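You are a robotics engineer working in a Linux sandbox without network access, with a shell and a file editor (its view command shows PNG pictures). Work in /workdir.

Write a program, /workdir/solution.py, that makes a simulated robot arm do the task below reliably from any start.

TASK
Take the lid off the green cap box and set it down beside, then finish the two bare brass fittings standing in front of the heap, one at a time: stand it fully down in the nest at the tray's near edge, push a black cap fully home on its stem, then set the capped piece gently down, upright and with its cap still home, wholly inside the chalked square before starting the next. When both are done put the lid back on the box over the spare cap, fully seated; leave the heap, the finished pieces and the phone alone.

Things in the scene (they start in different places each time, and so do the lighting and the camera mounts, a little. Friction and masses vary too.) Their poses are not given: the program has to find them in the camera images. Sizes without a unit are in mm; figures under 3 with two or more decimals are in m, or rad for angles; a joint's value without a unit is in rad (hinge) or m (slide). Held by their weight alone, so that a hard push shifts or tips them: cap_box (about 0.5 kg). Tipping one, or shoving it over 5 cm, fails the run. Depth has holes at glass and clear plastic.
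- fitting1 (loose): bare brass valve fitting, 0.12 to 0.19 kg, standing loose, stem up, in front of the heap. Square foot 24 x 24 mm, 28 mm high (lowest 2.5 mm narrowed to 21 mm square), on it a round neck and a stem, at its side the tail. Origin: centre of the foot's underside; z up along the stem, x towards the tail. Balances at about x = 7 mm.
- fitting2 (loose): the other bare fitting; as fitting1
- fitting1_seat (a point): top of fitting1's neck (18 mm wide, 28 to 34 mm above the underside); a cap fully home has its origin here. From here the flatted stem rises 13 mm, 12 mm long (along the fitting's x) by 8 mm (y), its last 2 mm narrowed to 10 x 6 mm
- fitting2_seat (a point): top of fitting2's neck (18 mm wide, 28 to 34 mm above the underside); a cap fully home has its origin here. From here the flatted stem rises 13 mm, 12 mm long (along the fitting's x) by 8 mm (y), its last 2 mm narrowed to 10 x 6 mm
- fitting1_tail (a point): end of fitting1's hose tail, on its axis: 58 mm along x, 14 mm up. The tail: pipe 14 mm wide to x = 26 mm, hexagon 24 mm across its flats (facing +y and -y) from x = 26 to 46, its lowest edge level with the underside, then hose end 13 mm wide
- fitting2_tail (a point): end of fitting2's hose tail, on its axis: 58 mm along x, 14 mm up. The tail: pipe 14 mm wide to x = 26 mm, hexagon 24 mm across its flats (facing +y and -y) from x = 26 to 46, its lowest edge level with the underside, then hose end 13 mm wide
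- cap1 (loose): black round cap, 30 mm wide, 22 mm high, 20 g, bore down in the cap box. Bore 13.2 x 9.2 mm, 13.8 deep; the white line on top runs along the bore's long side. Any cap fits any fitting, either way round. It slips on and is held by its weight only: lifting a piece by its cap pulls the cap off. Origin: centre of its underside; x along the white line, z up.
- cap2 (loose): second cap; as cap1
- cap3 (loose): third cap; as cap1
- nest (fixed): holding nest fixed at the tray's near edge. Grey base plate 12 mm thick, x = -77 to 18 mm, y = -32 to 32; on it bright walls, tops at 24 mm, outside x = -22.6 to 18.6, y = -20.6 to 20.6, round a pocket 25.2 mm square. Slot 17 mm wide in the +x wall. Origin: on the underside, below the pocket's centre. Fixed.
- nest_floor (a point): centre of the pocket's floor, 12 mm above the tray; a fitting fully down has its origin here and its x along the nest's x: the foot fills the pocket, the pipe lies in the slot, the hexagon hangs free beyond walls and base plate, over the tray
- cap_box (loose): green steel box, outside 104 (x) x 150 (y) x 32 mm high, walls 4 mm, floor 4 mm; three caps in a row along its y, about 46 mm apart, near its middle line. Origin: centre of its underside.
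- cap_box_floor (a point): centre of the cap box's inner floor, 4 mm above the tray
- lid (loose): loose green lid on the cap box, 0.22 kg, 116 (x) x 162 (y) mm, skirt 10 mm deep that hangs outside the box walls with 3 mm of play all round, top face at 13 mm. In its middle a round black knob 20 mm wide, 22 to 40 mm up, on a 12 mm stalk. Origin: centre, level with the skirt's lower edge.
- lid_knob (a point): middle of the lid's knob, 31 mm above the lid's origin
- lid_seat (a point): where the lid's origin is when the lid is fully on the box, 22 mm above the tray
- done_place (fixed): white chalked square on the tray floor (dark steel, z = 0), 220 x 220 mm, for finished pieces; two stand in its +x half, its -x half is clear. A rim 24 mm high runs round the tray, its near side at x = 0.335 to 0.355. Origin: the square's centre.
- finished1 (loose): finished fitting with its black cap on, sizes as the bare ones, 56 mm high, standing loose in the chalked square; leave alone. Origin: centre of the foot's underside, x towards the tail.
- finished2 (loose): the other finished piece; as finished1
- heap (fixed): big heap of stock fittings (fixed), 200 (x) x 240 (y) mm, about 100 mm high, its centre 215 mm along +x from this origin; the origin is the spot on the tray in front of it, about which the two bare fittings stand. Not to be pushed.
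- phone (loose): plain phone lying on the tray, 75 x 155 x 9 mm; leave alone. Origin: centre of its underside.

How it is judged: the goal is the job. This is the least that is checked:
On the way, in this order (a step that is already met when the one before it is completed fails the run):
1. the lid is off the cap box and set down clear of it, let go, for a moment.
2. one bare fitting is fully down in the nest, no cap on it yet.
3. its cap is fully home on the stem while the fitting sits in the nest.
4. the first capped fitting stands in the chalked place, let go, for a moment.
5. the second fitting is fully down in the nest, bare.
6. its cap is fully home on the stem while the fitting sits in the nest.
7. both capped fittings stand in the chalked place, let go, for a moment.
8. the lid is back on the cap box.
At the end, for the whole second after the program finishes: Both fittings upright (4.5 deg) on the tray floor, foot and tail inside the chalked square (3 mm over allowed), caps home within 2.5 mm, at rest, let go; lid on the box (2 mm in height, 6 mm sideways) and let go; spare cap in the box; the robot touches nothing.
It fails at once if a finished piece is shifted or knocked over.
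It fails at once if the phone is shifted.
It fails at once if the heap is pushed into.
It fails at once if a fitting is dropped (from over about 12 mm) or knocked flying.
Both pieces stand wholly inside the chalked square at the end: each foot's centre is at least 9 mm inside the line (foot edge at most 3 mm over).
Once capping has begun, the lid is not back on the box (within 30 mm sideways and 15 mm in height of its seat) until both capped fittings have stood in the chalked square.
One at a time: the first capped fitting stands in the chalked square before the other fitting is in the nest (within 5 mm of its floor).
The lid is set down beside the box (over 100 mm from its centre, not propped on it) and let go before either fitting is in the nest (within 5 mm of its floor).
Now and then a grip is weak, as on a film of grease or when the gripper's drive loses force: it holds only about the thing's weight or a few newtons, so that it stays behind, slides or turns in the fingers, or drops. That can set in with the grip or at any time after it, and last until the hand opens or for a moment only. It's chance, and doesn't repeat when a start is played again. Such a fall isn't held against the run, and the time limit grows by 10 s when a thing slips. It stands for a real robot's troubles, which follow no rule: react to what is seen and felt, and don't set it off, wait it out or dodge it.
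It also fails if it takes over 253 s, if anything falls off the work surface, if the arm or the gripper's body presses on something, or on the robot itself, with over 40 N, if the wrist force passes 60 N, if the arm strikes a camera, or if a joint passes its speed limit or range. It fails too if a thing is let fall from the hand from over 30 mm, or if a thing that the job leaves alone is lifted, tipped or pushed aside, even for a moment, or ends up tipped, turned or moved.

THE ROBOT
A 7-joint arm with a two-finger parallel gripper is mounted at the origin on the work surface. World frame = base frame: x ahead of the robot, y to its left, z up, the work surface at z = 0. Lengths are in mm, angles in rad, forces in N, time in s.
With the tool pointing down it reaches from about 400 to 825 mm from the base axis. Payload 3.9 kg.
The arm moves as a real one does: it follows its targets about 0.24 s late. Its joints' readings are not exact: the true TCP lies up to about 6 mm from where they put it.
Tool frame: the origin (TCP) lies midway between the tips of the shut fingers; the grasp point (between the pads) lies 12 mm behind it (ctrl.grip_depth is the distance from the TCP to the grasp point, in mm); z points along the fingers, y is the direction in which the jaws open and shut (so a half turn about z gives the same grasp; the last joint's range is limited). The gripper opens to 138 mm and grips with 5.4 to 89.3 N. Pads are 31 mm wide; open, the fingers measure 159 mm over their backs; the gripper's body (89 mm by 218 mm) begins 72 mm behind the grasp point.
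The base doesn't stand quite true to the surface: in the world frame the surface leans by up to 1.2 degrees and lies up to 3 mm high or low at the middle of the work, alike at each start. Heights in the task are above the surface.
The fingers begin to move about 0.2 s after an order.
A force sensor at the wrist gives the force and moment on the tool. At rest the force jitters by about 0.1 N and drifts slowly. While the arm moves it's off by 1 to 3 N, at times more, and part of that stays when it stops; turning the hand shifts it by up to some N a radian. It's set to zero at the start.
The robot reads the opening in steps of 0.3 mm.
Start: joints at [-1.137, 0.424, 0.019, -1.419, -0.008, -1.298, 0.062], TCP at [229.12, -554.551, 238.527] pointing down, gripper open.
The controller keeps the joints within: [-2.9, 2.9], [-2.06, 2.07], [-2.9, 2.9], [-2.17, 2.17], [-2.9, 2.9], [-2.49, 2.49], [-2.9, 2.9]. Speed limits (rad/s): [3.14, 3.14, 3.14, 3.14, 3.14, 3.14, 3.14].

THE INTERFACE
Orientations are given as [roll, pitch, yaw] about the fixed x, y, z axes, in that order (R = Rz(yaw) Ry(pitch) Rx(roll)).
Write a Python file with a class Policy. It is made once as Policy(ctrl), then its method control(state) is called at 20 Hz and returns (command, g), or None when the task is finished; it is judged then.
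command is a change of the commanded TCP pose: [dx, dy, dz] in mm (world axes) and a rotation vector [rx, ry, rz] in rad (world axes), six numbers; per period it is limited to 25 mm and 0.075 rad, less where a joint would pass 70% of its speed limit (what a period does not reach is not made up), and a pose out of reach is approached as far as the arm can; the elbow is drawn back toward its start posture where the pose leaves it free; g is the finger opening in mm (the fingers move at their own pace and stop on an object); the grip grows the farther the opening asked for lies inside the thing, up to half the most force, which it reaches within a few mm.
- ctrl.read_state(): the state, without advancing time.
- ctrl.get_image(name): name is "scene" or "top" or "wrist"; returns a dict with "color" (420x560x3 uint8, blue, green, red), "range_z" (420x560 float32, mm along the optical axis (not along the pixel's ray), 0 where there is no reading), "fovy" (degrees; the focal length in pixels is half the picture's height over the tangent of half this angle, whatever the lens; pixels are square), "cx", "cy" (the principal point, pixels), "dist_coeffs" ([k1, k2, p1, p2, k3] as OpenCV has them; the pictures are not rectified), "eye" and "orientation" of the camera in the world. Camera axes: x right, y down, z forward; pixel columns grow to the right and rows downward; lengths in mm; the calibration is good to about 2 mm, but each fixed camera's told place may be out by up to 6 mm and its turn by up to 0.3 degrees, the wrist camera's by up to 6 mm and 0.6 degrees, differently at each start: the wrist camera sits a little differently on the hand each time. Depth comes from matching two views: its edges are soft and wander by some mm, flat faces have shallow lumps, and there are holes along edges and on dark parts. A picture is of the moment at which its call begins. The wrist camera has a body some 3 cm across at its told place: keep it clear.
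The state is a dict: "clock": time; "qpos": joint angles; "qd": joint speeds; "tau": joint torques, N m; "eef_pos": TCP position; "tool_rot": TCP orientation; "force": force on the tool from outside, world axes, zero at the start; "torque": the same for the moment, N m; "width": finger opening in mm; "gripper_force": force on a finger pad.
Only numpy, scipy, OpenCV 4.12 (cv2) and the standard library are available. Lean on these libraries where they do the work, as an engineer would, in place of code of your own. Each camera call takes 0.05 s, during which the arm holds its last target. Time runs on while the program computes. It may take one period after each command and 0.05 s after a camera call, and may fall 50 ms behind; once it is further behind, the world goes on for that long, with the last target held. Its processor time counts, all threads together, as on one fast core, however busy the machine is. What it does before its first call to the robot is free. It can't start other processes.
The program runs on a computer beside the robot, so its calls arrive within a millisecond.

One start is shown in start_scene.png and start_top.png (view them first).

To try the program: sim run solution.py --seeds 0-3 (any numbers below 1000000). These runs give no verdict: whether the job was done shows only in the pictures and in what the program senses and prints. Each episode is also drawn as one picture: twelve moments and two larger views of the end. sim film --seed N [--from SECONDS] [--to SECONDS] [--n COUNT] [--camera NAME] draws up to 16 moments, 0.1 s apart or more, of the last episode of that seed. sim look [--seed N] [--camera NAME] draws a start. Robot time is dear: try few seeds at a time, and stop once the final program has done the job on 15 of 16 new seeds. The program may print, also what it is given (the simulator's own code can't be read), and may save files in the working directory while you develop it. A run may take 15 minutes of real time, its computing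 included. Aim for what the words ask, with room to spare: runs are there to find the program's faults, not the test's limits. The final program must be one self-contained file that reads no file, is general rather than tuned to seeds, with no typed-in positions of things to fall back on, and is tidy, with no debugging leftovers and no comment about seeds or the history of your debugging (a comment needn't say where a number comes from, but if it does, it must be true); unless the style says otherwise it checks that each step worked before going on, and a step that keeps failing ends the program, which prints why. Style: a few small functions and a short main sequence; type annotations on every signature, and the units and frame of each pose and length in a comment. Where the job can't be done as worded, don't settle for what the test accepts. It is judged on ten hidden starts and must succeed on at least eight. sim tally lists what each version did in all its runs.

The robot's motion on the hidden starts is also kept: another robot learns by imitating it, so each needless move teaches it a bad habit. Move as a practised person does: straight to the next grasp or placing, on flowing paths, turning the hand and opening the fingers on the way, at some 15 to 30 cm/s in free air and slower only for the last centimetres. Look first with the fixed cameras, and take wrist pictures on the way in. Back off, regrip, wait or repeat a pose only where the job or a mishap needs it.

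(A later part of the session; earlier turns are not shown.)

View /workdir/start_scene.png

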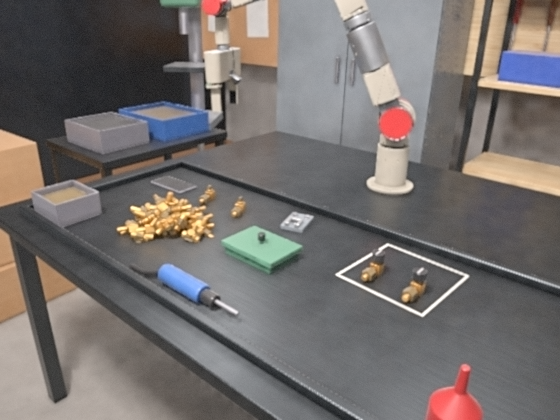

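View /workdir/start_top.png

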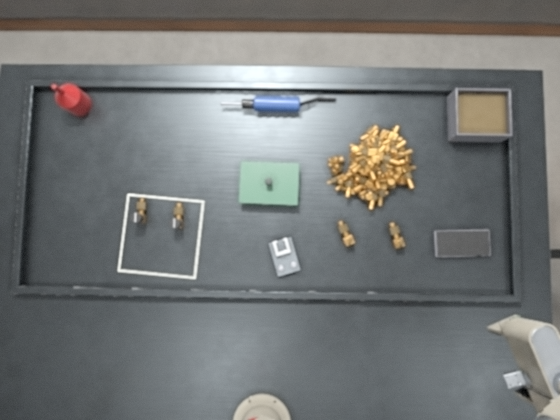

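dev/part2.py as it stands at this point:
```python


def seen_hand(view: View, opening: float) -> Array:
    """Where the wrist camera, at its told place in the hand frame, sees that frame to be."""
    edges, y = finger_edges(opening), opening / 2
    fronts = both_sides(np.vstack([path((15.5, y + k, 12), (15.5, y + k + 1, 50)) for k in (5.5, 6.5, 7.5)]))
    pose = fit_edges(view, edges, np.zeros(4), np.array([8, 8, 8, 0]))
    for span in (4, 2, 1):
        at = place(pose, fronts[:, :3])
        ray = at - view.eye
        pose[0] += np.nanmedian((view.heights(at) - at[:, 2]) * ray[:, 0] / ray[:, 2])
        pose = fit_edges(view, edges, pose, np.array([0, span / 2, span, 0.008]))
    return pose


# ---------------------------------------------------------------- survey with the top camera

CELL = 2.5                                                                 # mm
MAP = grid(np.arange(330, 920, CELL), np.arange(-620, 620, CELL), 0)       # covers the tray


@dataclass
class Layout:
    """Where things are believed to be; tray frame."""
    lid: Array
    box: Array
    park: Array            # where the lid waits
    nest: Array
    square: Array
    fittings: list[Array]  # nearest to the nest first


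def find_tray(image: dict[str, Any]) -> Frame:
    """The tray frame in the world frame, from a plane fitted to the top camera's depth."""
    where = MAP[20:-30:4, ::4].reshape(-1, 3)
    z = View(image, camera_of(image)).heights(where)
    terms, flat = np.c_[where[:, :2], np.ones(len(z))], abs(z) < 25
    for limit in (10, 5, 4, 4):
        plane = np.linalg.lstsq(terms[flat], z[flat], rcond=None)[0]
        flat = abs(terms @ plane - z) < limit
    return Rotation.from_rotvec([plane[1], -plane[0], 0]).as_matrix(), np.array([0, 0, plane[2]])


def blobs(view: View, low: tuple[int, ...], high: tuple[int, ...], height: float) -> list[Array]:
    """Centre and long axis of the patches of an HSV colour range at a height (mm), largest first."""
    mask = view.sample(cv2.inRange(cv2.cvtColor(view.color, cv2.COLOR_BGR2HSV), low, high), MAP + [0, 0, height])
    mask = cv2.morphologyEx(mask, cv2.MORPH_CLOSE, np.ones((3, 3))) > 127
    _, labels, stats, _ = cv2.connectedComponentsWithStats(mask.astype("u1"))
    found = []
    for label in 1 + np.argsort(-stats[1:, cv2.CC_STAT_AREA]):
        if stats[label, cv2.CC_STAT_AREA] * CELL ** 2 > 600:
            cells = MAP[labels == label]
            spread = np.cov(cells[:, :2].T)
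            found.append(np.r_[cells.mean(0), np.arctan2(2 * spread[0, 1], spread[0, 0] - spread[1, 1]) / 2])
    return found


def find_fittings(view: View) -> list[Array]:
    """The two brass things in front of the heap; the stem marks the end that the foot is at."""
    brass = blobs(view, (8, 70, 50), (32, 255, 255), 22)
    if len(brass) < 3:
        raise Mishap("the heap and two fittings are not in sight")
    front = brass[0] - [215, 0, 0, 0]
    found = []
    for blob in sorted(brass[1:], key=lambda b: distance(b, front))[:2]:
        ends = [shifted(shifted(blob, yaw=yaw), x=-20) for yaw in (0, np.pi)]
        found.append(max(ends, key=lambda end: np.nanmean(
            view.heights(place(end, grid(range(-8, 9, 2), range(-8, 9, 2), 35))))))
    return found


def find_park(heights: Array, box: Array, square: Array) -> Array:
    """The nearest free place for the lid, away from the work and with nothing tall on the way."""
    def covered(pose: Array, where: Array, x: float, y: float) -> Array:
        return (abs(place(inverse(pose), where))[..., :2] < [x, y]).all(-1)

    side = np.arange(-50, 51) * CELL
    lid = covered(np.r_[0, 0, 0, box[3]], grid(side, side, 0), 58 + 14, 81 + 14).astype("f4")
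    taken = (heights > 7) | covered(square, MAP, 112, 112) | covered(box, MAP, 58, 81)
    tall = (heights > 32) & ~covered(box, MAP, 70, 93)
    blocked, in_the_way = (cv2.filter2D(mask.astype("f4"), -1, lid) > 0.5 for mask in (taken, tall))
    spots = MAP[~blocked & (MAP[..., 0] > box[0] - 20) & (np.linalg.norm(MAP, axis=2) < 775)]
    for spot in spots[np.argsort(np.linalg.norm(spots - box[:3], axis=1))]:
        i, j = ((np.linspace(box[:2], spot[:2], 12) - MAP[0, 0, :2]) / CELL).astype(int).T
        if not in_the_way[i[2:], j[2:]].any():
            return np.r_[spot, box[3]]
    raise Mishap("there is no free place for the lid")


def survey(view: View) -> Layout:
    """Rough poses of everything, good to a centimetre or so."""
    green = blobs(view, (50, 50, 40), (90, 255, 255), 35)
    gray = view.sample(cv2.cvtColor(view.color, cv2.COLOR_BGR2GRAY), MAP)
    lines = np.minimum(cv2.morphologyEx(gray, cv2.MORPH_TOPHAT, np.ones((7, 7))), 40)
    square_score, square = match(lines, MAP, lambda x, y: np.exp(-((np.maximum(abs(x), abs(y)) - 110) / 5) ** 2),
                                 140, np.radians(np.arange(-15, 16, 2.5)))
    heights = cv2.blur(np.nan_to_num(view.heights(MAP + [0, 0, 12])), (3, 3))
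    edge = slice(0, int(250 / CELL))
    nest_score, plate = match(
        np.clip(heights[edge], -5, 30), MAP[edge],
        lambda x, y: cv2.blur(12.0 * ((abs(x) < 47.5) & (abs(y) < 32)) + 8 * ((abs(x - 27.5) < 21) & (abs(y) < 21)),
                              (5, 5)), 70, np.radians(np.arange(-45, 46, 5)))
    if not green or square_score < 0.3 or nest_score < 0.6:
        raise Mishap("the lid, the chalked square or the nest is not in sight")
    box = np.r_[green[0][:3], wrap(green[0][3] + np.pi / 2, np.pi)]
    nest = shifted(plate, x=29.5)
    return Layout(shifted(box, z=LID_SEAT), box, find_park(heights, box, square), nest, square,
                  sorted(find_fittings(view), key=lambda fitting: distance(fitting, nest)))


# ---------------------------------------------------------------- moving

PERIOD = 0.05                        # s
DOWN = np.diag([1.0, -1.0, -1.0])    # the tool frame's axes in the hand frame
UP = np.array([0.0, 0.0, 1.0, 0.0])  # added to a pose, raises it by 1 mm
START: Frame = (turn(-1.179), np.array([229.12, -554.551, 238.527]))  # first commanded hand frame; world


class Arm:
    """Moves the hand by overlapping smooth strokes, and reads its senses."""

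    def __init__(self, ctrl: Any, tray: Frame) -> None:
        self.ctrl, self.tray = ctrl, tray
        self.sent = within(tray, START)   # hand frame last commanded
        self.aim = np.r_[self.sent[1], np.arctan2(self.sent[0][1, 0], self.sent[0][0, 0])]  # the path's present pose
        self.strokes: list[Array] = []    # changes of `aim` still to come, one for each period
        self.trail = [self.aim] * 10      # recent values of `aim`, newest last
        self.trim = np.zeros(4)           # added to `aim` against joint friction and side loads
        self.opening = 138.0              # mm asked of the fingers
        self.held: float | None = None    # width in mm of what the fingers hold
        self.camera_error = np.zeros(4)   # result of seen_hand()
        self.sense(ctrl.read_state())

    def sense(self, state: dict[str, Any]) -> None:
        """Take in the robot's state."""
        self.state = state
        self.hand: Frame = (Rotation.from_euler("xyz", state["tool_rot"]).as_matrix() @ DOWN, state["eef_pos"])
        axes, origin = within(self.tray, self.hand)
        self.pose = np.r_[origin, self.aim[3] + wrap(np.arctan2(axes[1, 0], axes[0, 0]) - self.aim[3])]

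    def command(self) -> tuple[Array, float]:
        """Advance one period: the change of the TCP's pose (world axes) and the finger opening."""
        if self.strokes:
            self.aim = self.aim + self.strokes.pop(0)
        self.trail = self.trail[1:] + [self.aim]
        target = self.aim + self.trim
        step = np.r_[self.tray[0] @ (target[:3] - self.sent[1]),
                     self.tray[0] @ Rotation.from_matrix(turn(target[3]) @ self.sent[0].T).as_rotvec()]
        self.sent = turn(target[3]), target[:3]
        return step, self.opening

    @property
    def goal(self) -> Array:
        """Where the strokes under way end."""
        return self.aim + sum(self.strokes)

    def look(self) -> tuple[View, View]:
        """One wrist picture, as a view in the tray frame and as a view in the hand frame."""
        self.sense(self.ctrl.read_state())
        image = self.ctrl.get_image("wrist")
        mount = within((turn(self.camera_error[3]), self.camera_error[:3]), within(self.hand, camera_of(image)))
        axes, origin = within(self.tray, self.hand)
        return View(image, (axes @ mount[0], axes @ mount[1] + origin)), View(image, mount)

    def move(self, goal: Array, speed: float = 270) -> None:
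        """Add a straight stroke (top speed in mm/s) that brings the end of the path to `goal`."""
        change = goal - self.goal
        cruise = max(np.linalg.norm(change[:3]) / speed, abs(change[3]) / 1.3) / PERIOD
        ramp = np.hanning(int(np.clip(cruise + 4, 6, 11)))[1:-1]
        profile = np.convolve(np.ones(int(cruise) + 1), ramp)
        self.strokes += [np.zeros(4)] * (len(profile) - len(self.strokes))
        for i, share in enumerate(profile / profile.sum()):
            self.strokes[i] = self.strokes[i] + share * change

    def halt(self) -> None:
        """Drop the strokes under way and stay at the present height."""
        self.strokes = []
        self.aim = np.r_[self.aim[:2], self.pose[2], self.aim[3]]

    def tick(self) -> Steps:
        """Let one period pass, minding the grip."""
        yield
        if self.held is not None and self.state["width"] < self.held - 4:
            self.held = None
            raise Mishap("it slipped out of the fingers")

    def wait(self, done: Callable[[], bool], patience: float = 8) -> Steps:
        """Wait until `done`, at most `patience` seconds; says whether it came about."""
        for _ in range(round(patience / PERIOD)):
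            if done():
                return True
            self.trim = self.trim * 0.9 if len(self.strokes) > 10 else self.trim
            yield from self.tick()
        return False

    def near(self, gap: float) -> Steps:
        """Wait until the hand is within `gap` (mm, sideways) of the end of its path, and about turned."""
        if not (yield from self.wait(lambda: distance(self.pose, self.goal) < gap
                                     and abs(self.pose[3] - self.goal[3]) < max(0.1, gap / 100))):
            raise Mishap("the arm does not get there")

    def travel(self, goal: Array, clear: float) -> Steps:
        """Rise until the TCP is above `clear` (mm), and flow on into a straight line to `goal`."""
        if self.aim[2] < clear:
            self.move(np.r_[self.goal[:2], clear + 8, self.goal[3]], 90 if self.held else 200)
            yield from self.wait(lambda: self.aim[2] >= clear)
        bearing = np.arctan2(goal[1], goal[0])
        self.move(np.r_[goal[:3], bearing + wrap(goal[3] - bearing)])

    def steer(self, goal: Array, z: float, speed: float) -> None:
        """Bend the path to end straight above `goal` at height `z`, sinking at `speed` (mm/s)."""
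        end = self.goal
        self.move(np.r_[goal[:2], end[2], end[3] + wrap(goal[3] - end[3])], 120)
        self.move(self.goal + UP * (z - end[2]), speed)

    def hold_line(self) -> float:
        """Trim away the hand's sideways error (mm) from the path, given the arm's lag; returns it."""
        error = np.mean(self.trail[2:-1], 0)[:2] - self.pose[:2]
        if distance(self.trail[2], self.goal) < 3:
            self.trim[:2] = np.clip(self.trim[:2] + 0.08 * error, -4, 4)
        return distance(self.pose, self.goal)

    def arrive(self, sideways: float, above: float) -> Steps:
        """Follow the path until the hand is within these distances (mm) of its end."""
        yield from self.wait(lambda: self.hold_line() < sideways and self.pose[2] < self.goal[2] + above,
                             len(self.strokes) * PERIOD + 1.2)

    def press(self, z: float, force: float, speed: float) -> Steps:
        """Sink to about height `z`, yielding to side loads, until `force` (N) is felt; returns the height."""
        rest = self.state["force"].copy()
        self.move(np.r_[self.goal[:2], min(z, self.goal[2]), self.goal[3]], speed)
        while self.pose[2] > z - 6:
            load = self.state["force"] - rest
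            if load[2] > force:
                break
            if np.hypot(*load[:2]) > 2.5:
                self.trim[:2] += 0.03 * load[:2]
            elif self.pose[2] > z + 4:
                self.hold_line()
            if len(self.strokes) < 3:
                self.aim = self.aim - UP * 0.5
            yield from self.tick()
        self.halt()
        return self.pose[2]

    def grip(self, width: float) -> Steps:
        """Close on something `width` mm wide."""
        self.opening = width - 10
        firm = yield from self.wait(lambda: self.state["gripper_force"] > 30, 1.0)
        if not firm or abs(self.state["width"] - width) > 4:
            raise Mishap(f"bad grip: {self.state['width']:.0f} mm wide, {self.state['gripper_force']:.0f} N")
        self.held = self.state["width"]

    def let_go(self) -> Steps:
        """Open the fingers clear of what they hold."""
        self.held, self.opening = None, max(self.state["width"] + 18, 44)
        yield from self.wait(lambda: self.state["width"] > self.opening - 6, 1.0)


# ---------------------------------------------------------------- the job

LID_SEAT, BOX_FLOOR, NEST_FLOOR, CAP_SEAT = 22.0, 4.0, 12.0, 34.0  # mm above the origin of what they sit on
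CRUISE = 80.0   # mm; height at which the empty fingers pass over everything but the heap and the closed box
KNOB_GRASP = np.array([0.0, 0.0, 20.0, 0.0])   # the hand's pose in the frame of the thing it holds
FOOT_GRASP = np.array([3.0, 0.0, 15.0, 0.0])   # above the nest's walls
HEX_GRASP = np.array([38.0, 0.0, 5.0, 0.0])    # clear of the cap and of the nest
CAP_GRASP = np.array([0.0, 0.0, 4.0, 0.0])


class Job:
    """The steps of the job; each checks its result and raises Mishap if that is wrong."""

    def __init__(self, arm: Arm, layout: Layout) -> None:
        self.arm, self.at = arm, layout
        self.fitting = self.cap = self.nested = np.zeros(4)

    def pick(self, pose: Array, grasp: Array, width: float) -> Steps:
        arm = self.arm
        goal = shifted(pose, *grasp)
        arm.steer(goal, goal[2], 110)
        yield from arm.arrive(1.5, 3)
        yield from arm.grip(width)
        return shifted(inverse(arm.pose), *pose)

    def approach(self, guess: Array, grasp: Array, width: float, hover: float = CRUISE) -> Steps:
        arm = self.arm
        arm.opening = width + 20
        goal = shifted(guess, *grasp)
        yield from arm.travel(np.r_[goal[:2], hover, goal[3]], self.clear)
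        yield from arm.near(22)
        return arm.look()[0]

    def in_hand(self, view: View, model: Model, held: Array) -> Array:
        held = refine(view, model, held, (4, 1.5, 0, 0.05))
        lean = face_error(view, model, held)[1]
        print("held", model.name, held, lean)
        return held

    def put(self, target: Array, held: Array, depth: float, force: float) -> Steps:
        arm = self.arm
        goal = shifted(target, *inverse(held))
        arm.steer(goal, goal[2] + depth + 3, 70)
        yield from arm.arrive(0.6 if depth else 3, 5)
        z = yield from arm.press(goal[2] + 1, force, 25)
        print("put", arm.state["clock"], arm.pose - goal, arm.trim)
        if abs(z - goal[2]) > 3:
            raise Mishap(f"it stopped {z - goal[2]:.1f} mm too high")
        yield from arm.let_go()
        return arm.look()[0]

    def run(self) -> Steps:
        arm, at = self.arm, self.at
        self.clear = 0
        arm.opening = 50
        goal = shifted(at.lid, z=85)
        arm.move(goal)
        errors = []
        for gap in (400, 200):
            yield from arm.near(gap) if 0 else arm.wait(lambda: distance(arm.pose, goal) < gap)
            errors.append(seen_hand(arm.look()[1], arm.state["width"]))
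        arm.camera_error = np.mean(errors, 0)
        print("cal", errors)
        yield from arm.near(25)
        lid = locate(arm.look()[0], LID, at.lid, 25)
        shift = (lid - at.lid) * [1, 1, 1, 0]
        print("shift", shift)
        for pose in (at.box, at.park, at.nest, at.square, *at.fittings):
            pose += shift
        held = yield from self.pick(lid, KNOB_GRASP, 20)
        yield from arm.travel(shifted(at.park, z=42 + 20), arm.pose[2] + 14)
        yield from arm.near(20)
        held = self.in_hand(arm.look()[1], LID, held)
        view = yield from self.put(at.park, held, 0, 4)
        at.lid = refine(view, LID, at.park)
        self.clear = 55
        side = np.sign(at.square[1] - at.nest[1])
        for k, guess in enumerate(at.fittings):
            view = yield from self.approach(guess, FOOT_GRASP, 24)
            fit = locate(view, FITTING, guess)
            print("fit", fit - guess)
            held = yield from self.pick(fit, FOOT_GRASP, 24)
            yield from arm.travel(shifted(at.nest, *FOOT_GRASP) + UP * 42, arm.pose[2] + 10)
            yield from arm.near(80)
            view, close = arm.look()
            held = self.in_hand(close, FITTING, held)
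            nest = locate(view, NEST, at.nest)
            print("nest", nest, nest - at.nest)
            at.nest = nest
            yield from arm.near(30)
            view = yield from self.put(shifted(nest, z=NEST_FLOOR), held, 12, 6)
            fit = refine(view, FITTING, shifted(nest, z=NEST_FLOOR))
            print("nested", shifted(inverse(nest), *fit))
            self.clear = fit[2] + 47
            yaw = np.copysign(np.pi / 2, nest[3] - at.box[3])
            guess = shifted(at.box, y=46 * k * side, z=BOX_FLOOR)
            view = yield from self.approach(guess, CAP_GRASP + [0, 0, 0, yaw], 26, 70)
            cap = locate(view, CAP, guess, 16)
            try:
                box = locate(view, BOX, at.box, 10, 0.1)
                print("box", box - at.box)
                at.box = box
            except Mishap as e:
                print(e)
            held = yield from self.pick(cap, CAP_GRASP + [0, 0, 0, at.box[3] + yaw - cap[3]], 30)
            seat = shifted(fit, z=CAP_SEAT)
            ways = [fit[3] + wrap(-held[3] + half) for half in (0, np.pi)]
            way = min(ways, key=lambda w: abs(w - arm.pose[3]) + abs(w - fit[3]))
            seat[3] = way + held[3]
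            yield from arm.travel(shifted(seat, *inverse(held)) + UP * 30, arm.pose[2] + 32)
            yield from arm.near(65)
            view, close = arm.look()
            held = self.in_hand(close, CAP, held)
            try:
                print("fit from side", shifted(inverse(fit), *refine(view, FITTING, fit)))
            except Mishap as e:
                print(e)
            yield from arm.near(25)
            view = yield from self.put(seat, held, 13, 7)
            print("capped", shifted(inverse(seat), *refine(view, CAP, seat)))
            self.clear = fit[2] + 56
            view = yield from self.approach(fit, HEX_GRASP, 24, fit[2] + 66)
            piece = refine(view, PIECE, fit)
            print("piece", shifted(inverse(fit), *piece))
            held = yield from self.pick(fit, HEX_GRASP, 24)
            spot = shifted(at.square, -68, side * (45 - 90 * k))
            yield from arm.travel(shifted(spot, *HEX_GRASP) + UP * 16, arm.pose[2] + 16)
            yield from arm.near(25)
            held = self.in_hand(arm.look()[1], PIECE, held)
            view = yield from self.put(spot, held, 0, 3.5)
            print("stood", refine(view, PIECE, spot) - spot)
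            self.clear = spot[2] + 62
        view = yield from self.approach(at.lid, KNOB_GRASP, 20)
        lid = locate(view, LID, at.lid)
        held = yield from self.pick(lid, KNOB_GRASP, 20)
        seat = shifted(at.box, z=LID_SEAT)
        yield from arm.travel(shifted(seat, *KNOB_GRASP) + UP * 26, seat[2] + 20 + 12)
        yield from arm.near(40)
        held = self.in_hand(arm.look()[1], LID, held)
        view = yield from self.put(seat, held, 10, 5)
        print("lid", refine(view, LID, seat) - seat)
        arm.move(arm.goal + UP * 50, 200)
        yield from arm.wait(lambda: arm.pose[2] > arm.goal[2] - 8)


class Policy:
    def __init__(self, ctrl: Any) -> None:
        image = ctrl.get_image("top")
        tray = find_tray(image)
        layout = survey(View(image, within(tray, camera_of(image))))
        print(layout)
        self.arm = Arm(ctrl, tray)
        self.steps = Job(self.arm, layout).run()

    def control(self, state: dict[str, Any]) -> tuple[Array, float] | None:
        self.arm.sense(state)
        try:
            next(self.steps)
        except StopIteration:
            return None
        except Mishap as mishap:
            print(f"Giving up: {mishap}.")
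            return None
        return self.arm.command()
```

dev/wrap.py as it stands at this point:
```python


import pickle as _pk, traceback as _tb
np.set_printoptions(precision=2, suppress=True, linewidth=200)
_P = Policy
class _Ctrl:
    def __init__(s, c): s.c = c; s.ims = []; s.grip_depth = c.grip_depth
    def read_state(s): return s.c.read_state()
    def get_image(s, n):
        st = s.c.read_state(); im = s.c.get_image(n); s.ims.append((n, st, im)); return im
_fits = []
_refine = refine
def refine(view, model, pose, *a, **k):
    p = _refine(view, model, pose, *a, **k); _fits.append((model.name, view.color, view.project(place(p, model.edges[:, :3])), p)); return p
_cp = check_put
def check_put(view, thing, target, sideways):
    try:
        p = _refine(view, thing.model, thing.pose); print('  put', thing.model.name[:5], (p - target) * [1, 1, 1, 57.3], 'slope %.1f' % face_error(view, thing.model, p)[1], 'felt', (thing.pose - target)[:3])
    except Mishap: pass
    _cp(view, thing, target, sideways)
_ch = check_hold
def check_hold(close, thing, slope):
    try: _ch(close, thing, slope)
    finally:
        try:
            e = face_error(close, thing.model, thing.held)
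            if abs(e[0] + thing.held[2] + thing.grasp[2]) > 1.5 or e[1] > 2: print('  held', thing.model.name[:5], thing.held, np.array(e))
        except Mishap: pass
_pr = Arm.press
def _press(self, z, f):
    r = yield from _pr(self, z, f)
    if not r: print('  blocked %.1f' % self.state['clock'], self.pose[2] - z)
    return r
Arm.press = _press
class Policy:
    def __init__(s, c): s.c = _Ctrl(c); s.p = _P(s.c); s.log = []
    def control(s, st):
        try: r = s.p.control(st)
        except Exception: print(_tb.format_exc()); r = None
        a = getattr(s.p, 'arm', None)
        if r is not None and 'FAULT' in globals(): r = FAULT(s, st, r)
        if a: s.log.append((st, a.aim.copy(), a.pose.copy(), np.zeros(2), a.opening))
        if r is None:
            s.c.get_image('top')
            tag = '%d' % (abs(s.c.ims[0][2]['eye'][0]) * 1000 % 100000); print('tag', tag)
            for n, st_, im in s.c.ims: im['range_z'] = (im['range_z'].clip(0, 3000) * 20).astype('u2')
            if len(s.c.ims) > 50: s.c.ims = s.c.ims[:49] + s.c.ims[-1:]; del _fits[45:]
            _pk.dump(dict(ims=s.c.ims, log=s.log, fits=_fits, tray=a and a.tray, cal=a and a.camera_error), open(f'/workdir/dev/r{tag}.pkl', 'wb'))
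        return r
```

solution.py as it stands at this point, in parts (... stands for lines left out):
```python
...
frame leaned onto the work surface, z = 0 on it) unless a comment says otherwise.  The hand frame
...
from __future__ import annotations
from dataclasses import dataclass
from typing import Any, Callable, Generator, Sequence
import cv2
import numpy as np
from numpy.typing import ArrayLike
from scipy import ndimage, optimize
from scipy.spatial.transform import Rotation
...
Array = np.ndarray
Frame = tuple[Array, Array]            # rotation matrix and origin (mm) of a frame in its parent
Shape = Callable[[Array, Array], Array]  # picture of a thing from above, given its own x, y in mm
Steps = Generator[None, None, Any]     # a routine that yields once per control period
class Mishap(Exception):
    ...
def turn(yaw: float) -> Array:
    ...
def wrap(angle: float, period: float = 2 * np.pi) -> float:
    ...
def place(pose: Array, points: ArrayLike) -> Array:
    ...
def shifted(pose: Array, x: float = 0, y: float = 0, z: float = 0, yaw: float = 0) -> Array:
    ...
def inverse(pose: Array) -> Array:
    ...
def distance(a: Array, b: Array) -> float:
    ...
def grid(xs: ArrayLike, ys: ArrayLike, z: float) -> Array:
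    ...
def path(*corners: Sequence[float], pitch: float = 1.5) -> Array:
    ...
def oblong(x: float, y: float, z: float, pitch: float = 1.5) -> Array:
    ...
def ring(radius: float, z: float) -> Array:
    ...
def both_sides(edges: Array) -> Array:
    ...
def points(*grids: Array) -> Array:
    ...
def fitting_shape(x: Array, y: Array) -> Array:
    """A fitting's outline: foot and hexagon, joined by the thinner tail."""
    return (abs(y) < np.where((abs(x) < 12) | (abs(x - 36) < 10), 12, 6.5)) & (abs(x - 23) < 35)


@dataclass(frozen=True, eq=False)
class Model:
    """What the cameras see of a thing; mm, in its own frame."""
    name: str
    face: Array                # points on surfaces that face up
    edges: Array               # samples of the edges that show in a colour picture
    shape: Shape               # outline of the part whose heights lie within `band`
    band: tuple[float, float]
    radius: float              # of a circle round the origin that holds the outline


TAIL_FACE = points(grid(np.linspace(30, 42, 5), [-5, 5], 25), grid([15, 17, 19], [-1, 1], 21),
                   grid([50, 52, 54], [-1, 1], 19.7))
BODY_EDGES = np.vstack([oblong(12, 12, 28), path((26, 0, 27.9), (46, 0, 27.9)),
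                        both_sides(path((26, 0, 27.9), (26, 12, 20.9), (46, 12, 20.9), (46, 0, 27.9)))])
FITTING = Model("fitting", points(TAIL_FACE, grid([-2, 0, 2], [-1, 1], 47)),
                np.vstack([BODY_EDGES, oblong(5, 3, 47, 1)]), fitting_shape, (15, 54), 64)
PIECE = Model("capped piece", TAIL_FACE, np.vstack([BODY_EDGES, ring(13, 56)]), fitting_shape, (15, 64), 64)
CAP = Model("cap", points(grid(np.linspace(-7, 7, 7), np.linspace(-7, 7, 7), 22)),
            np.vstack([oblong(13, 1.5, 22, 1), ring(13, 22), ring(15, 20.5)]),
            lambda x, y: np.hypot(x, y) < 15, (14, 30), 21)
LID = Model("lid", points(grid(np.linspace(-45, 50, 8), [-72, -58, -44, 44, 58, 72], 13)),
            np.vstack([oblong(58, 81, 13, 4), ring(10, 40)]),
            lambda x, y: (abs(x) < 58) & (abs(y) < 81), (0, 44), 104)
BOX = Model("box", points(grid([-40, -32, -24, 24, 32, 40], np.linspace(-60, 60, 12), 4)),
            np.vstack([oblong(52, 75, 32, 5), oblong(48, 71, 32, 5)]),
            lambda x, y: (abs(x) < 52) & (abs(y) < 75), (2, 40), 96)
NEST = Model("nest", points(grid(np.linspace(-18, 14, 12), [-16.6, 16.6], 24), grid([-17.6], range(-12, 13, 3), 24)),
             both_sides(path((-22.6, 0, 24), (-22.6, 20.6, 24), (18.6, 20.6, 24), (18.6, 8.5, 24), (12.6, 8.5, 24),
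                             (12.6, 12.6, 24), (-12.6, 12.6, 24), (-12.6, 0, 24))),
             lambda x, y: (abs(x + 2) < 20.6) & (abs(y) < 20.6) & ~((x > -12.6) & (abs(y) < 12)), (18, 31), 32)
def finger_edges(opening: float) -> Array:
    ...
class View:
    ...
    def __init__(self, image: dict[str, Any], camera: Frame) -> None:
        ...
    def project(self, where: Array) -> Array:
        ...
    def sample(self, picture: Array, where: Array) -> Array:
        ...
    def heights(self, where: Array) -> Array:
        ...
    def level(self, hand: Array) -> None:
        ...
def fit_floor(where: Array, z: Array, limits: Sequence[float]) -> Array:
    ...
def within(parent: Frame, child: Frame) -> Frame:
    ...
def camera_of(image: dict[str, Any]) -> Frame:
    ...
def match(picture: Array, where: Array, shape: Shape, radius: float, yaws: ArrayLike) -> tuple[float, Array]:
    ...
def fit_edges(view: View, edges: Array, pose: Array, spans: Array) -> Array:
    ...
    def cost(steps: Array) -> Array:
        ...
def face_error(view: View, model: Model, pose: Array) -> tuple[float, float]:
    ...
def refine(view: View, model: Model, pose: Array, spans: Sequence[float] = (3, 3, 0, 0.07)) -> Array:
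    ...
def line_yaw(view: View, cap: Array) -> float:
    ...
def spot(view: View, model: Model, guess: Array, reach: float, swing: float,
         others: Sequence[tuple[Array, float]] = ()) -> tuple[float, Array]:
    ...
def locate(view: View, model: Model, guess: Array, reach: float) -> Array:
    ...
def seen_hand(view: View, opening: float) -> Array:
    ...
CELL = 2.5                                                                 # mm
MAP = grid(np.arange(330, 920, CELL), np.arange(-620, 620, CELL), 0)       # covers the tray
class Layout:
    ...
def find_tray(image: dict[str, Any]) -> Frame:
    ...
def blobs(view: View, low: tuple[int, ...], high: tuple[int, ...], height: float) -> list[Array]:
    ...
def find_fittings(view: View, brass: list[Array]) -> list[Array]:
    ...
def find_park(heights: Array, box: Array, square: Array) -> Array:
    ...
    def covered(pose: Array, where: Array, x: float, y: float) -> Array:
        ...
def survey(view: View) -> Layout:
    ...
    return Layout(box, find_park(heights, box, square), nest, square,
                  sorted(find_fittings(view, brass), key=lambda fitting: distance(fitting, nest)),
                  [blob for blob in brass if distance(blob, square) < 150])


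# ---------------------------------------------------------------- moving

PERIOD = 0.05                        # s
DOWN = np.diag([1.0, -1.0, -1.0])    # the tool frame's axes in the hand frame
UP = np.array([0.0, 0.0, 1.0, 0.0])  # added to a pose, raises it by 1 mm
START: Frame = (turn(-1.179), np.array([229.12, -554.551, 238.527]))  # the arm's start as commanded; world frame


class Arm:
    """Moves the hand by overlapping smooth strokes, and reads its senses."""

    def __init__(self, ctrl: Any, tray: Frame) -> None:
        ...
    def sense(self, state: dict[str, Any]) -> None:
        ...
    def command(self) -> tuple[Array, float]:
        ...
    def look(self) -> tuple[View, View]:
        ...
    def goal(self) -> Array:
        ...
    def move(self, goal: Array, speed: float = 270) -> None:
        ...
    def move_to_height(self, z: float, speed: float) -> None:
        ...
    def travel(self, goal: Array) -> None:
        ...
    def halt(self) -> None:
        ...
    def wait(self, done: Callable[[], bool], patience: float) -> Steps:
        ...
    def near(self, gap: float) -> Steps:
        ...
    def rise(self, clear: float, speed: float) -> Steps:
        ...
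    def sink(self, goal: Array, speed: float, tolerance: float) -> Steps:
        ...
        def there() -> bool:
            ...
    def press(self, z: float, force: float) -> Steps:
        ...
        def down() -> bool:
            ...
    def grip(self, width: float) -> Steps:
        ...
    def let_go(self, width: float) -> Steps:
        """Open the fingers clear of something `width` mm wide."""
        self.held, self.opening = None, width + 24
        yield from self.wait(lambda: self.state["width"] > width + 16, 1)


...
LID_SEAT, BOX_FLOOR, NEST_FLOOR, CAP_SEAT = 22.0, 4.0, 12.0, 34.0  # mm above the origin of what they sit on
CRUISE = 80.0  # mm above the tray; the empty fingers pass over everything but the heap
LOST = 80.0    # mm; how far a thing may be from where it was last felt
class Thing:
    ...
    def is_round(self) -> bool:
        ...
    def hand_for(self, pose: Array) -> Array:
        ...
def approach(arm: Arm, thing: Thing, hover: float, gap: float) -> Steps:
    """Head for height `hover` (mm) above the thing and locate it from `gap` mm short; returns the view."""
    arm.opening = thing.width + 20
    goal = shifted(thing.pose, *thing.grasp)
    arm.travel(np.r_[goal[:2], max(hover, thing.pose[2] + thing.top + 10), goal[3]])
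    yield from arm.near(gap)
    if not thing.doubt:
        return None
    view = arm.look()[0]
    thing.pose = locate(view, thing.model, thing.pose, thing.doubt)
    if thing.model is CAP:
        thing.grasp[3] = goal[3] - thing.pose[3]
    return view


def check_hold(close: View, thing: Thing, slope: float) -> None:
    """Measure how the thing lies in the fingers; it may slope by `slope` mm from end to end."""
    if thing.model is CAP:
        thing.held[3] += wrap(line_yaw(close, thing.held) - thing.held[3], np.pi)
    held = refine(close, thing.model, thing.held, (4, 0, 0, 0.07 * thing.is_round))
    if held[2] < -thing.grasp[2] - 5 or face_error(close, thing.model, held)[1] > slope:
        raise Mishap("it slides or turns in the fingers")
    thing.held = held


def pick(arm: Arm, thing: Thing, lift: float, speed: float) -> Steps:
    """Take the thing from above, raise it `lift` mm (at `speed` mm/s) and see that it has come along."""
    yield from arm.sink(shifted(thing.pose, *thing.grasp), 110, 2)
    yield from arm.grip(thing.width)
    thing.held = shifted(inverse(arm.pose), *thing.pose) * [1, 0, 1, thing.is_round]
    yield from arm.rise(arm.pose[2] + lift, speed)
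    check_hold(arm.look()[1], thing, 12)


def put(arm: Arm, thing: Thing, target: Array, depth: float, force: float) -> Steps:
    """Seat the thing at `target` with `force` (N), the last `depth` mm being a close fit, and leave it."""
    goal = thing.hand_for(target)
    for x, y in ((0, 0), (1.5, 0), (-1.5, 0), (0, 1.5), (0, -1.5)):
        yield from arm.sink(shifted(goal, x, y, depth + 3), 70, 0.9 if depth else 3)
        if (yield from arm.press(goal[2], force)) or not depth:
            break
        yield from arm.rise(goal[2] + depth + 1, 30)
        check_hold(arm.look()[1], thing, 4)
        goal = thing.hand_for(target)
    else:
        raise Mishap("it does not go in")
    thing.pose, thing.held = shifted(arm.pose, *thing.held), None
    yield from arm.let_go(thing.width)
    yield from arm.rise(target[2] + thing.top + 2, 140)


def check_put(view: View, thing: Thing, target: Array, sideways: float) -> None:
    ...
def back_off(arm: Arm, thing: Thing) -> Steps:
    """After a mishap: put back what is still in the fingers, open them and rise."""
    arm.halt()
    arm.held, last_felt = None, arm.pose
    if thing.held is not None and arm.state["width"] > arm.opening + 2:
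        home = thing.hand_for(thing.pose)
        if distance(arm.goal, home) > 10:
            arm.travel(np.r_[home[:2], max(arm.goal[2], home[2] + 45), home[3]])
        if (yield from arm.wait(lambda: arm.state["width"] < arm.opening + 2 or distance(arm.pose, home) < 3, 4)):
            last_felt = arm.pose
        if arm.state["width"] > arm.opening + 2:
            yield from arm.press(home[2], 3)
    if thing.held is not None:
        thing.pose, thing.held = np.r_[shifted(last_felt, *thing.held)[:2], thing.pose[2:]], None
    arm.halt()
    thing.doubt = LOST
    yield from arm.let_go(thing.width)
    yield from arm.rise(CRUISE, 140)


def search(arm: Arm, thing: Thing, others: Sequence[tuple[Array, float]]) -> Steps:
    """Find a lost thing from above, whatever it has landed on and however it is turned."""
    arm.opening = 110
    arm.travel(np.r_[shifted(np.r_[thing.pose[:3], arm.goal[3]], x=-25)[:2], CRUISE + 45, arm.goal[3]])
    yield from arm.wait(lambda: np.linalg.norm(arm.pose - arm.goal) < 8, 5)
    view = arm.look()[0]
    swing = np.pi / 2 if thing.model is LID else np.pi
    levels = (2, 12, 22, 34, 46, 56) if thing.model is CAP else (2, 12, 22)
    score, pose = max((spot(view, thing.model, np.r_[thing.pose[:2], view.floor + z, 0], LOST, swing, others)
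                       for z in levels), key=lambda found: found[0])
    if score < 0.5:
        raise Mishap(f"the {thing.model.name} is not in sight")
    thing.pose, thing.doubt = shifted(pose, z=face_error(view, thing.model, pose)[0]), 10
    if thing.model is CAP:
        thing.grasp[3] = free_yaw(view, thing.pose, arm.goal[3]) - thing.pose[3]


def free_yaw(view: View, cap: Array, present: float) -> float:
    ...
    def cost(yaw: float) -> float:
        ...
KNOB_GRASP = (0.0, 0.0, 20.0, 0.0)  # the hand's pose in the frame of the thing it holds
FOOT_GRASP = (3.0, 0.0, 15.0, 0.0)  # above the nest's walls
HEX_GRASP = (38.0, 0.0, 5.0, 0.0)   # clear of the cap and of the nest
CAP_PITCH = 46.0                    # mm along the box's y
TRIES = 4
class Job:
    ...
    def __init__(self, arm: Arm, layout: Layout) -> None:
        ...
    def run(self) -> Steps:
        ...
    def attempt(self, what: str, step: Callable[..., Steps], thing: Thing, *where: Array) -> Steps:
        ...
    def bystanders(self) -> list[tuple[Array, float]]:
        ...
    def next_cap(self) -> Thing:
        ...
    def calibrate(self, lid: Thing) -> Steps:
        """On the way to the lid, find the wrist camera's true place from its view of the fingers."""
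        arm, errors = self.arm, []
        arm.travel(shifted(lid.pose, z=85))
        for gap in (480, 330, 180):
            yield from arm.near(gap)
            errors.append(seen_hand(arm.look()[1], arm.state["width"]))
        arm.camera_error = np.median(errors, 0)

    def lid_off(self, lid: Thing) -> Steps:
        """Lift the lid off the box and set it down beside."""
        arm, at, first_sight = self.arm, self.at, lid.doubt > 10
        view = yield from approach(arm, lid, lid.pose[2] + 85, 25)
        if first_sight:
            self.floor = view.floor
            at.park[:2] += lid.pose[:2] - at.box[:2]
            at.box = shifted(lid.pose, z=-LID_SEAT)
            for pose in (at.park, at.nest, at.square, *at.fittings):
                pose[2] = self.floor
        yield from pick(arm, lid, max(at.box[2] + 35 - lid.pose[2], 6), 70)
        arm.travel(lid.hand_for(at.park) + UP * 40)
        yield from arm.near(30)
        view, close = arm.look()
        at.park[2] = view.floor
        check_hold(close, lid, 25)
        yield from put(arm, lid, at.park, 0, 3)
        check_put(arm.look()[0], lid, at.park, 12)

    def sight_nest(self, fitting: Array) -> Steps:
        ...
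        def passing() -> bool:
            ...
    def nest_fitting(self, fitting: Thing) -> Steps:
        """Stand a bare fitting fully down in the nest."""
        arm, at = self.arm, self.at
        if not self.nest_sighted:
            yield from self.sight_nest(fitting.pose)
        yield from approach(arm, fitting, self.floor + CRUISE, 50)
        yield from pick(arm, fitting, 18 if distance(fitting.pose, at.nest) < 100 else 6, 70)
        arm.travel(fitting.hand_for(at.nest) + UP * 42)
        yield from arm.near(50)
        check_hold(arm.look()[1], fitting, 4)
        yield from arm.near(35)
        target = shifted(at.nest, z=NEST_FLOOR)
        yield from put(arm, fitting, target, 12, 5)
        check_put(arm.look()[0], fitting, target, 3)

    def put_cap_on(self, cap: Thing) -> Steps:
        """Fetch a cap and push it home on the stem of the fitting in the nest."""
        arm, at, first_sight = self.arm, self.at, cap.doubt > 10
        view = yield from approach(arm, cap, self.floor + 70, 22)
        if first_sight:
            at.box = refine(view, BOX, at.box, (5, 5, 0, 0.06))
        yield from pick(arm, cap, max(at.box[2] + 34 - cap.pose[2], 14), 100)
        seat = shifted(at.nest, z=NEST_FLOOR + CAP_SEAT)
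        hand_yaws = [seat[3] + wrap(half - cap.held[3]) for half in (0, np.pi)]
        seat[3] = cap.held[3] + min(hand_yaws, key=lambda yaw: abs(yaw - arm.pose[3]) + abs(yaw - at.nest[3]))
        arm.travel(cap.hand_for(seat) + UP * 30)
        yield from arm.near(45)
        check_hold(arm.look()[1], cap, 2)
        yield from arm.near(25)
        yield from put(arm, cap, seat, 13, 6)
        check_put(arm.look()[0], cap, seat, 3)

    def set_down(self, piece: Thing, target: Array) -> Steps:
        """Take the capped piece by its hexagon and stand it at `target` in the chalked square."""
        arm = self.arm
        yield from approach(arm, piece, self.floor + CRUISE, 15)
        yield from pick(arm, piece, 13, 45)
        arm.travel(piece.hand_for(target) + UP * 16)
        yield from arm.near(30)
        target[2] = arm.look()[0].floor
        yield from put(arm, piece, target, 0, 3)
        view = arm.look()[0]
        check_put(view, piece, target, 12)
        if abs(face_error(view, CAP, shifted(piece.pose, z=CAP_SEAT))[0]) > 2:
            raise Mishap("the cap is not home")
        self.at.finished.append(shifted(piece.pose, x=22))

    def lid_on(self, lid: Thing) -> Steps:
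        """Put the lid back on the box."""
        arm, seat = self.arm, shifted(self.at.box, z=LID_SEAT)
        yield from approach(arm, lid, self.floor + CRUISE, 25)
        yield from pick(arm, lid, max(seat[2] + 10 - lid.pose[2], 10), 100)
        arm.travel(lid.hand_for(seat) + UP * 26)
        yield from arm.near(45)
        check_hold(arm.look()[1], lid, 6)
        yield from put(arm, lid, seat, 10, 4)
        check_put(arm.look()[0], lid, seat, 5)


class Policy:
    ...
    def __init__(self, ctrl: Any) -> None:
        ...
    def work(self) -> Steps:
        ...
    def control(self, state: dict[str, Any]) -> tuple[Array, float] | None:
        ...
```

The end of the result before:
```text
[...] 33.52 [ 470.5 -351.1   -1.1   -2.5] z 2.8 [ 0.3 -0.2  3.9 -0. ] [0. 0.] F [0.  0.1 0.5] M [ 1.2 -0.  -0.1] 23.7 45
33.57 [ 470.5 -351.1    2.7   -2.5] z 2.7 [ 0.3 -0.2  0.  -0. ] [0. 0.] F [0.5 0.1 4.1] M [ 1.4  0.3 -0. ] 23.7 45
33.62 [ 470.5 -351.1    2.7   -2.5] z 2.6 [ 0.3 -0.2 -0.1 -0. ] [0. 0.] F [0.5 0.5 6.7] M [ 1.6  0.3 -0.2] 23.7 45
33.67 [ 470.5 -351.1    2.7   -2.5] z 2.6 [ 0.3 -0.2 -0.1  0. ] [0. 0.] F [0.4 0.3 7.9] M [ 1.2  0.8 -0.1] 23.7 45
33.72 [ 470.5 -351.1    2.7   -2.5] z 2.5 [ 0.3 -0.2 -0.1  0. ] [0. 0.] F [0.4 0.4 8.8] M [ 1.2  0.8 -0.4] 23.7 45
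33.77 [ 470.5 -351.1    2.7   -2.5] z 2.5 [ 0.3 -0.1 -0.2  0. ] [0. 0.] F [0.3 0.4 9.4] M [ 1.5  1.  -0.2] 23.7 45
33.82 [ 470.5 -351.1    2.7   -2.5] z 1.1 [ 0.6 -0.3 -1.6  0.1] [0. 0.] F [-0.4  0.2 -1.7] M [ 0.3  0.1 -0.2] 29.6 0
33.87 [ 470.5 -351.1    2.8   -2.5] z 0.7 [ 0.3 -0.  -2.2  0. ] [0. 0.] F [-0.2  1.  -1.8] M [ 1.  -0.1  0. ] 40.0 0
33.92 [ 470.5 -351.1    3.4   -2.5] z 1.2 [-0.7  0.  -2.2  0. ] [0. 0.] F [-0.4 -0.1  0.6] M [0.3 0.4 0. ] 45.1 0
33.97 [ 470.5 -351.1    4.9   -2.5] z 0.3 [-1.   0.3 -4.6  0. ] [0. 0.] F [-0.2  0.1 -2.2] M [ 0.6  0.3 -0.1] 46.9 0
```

```bash
cd /workdir; python3 - <<'E'
s=open('solution.py').read()
def R(a,b,n=1):
    global s
    assert s.count(a)>=1,a
    s=s.replace(a,b)
R("(0, 44), 104","(5, 44), 104")
a=s.index("    def rise("); b=s.index("    def sink(")
s=s[:a]+'''    def rise(self, clear: float, top: float, speed: float) -> Steps:
        """Go up to height `top` (mm/s); returns once a sideways stroke would set in above height `clear`."""
        heights = [self.pose[2]] * 3

        def clearing() -> bool:
            heights.append(self.pose[2])
            ahead = heights[-1] + (heights[-1] - heights[-3]) * LAG / (2 * PERIOD)
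            return heights[-1] > min(clear, heights[0] + 5) and ahead > clear

        self.move_to_height(max(top, clear + 5, self.goal[2]), speed)
        yield from self.wait(clearing, 3)

'''+s[b:]
R("PERIOD = 0.05                        # s\n","PERIOD = 0.05                        # s\nLAG = 0.2                            # s that the arm is at least behind its path\n")
R('''def pick(arm: Arm, thing: Thing, lift: float, speed: float) -> Steps:
    """Take the thing from above, raise it `lift` mm (at `speed` mm/s) and see that it has come along."""''','''def pick(arm: Arm, thing: Thing, clear: float, top: float, speed: float) -> Steps:
    """Take the thing, raise it (mm/s) past height `clear` towards `top` (mm) and see that it has come along."""''')
R("    yield from arm.rise(arm.pose[2] + lift, speed)\n    check_hold(arm.look()[1], thing, 12)","    yield from arm.rise(max(clear, thing.pose[2] + 8) + thing.grasp[2], top + thing.grasp[2], speed)\n    check_hold(arm.look()[1], thing, 12)")
R("if held[2] < -thing.grasp[2] - 5 or","if held[2] < thing.held[2] - 3 or")
R("arm.rise(goal[2] + depth + 1, 30)","arm.rise(goal[2] + depth + 1, goal[2] + depth + 4, 30)")
R('''    yield from arm.let_go(thing.width)
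    yield from arm.rise(target[2] + thing.top + 2, 140)''','''    arm.move_to_height(arm.pose[2] + 1, 20)
    yield from arm.let_go(thing.width)
    yield from arm.rise(target[2] + thing.top + 3, max(target[2] + thing.top + 16, CRUISE - 10), 140)''')
R("arm.rise(CRUISE, 140)","arm.rise(CRUISE, CRUISE + 30, 140)")
R("pick(arm, lid, max(at.box[2] + 35 - lid.pose[2], 6), 70)","pick(arm, lid, self.floor + 37, self.floor + 50, 70)")
R("pick(arm, fitting, 18 if distance(fitting.pose, at.nest) < 100 else 6, 70)","pick(arm, fitting, self.floor + (30 if distance(fitting.pose, at.nest) < 100 else 0),\n                        self.floor + 36, 70)")
R("pick(arm, cap, max(at.box[2] + 34 - cap.pose[2], 14), 100)","pick(arm, cap, self.floor + (62 if distance(cap.pose, at.nest) < 90 else 38), self.floor + 58, 100)")
R("pick(arm, piece, 13, 45)","pick(arm, piece, self.floor + 27, self.floor + 36, 45)")
R("pick(arm, lid, max(seat[2] + 10 - lid.pose[2], 10), 100)","pick(arm, lid, self.floor + 36, self.floor + 50, 100)")
R('''        view = arm.look()[0]
        check_put(view, piece''','''        yield from arm.wait(lambda: arm.pose[2] > target[2] + 56, 1)
        view = arm.look()[0]
        check_put(view, piece''')
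R("        yield from arm.near(35)\n","")
R("        yield from arm.near(25)\n        yield from put(arm, cap","        yield from put(arm, cap")
R("arm.near(45)\n        check_hold(arm.look()[1], cap","arm.near(40)\n        check_hold(arm.look()[1], cap")
R("arm.near(30)","arm.near(45)")
R("lid.pose[2] + 85, 25)","lid.pose[2] + 75, 45)")
R("self.floor + CRUISE, 25)","self.floor + CRUISE, 45)")
R("self.floor + 70, 22)","self.floor + 70, 28)")
R("self.floor + CRUISE, 15)","self.floor + CRUISE, 25)")
R("arm.opening = thing.width + 20","arm.opening = thing.width + 22")
R("width + 24\n","width + 22\n"); R("> width + 16, 1)","> width + 10, 1)")
R('''        arm, errors = self.arm, []
        arm.travel(shifted(lid.pose, z=85))''','''        arm, at, errors = self.arm, self.at, []
        arm.travel(shifted(lid.pose, z=75))''')
R('''            errors.append(seen_hand(arm.look()[1], arm.state["width"]))
        arm.camera_error = np.median(errors, 0)
''','''            view, close = arm.look()
            errors.append(seen_hand(close, arm.state["width"]))
        arm.camera_error = np.median(errors, 0)
        self.floor = view.floor - arm.camera_error[2]
        for pose in (lid.pose, at.park, at.nest, at.square, *at.fittings):
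            pose[2] += self.floor
''')
R('''find the wrist camera's true place from its view of the fingers."""''','''find the wrist camera's true place from the fingers, and the floor's height."""''')
R('''            self.floor = view.floor
''','')
R('''            for pose in (at.park, at.nest, at.square, *at.fittings):
                pose[2] = self.floor
''','')
R("        view = yield from approach(arm, lid, lid.pose[2] + 75","        yield from approach(arm, lid, lid.pose[2] + 75")
open('solution.py','w').write(s)
w=open('dev/wrap.py').read()
w=w.replace("print('  put',","(distance(p,target)>1.2 or abs(p[2]-target[2])>.8) and print('  put',").replace("e[1] > 2:","e[1] > 2.6:")
w=w.replace("            s.c.get_image('top')","""            s.c.get_image('top')
            gf = [(round(l[0]['clock'], 2), round(l[0]['gripper_force'])) for i, l in enumerate(s.log[2:]) if 0 < l[0]['gripper_force'] < 40 and 0 < s.log[i + 1][0]['gripper_force'] < 40]
            if gf: print('  weak', gf[0], gf[-1], len(gf))""")
open('dev/wrap.py','w').write(w)
E
cat solution.py dev/wrap.py > dev/t.py; sim run dev/t.py --seeds 4-11 | grep -v drawn
```

```text
seed 4: ran (45.51 s, 0.31 s of it while the program computed)
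  peaks (forces smoothed over 0.04 s; joint_speed as a share of its limit): {'wrist_N': 13.58, 'joint_speed': 0.38}
  printed:
      held cap [ 0.43  0.   -2.11  1.34] [0.  0.3]
      held cap [ 0.54  0.   -1.86  1.33] [-0.   0.1]
      held cappe [-37.2    0.    -4.88  -0.  ] [-6.87  0.8 ]
    30.0 s, trying to set the piece down: it slides or turns in the fingers
      held cappe [-37.88   0.    -5.36   0.  ] [-0.    6.81]
      put cappe [-1.56 -1.61 -0.16  1.55] slope 0.9 felt [ 0.83 -0.52  0.2 ]
    39.9 s, trying to set the piece down: the cap is not where it should be
    40.8 s, trying to set the piece down: the capped piece is not where it should be
    44.1 s, trying to set the piece down: the capped piece is not where it should be
    Giving up: could not set the piece down in 4 tries.
      weak (29.58, 5) (44.11, 1) 46
    tag 35557
seed 5: ran (78.43 s, 0.48 s of it while the program computed)
  peaks (forces smoothed over 0.04 s; joint_speed as a share of its limit): {'wrist_N': 20.33, 'joint_speed': 0.38}
  printed:
      blocked 19.8 8.915055961544052
      blocked 22.7 8.621919761271954
      blocked 24.8 8.794597005547843
      blocked 27.8 9.046712510934505
      blocked 30.5 8.654969711805169
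    31.1 s, trying to nest the fitting: it does not go in
      held cap [-0.51  0.   -2.05  2.12] [-0.    0.25]
      held cap [-0.47  0.   -1.9   2.14] [-0.    0.33]
      held cappe [-36.78   0.    -4.65  -0.  ] [-7.48  0.93]
    56.1 s, trying to set the piece down: it slides or turns in the fingers
      held cappe [-37.77   0.    -5.4    0.  ] [-0.48  6.57]
      put cappe [-1.07  2.09 -0.32 -1.6 ] slope 1.4 felt [1.15 1.81 0.56]
    66.2 s, trying to set the piece down: the cap is not where it should be
    72.8 s, trying to set the piece down: the cap is not where it should be
    76.9 s, trying to set the piece down: the capped piece is not where it should be
    Giving up: could not set the piece down in 4 tries.
      weak (55.62, 7) (76.92, 4) 47
    tag 44934
seed 6: ran (74.88 s, 0.17 s of it while the program computed)
  peaks (forces smoothed over 0.04 s; joint_speed as a share of its limit): {'wrist_N': 15.11, 'joint_speed': 0.4}
  printed:
      held cap [ 0.24  0.   -2.34  2.16] [0.04 0.71]
      held cap [ 0.57  0.   -2.17  2.18] [-0.    0.45]
      blocked 44.8 9.408548847839725
      blocked 47.4 11.560945013010457
      held cap [ 0.41  0.   -1.69  2.07] [-0.01  0.19]
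      held cap [ 0.55  0.   -1.59  2.08] [-0.    0.56]
      put lid [ 1.49 -0.01  0.23 -0.2 ] slope 0.0 felt [ 0.06 -0.34  0.13]
    tag 71771
seed 7: ran (1.5 s, 0.1 s of it while the program computed)
  peaks (forces smoothed over 0.04 s; joint_speed as a share of its limit): {'wrist_N': 0.94, 'joint_speed': 0.01}
  printed:
    Giving up: there is no free place for the lid.
    tag 32353
seed 8: ran (71.08 s, 0.13 s of it while the program computed)
  peaks (forces smoothed over 0.04 s; joint_speed as a share of its limit): {'wrist_N': 13.48, 'joint_speed': 0.51}
  printed:
    61.8 s, trying to put the lid back: the lid is not where it should be
      weak (61.38, 17) (61.77, 17) 9
    tag 64388
seed 9: ran (74.53 s, 0.23 s of it while the program computed)
  peaks (forces smoothed over 0.04 s; joint_speed as a share of its limit): {'wrist_N': 12.68, 'joint_speed': 0.38}
  printed:
      put cap [ 0.44  0.02  0.85 -0.62] slope 0.3 felt [ 0.17 -0.13  0.77]
      held cappe [-37.4    0.    -4.44   0.  ] [-0.11  3.69]
      blocked 32.4 3.7778898858246857
      put cappe [ 3.4   1.62  0.   -1.4 ] slope 0.9 felt [2.35 1.31 3.78]
    36.5 s, trying to nest the fitting: the fitting is not where it should be
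      held fitti [ -2.1   -0.   -14.01  -0.  ] [-4.4  0.3]
    42.0 s, trying to nest the fitting: it slides or turns in the fingers
      weak (28.52, 39) (50.17, 0) 23
    tag 44224
seed 10: ran (69.37 s, 0.07 s of it while the program computed)
  peaks (forces smoothed over 0.04 s; joint_speed as a share of its limit): {'wrist_N': 12.89, 'joint_speed': 0.37}
  printed:
      held cap [ 0.62  0.   -2.32  1.51] [0.01 0.15]
      put cappe [-0.23  1.28  0.03 -1.13] slope 0.2 felt [-0.16  0.2   0.03]
      put lid [-1.53  0.24  0.04 -1.06] slope 0.5 felt [0.07 0.08 0.2 ]
    tag 70673
seed 11: ran (132.37 s, 0.37 s of it while the program computed)
  peaks (forces smoothed over 0.04 s; joint_speed as a share of its limit): {'wrist_N': 25.68, 'joint_speed': 0.4}
  printed:
      blocked 17.7 8.8568920324539
      blocked 20.7 8.969794661867681
      held cap [-0.72  0.   -1.96  2.31] [-0.04  0.33]
      held cap [-1.14  0.   -1.93  2.3 ] [0.07 0.25]
      put cappe [ 1.24 -1.45 -0.52 -0.47] slope 1.3 felt [ 2.17 -1.07 -0.21]
      blocked 48.7 8.908475029494952
      blocked 51.5 8.872714737703216
      blocked 53.7 9.111706190119293
      blocked 56.5 9.191086672476658
      blocked 59.3 11.364393654984397
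    60.0 s, trying to nest the fitting: it does not go in
      blocked 72.4 8.949592084240855
      blocked 75.2 8.9126998302457
      blocked 77.8 8.686994389400475
      blocked 80.8 11.418591357394497
      blocked 83.7 11.43205064456729
    84.3 s, trying to nest the fitting: it does not go in
      blocked 96.8 8.92177154697574
      blocked 99.5 8.722872216847797
      blocked 102.0 9.114438423511416
      blocked 104.6 9.160040743455163
      blocked 107.2 8.887288410258265
    108.0 s, trying to nest the fitting: it does not go in
      blocked 120.3 8.843164119675315
      blocked 123.1 8.658487239432525
      blocked 125.3 9.057948782470348
      blocked 127.9 9.186944050269275
      blocked 130.4 11.415770102265036
    130.9 s, trying to nest the fitting: it does not go in
    Giving up: could not nest the fitting in 4 tries.
    tag 40740
8 run
```

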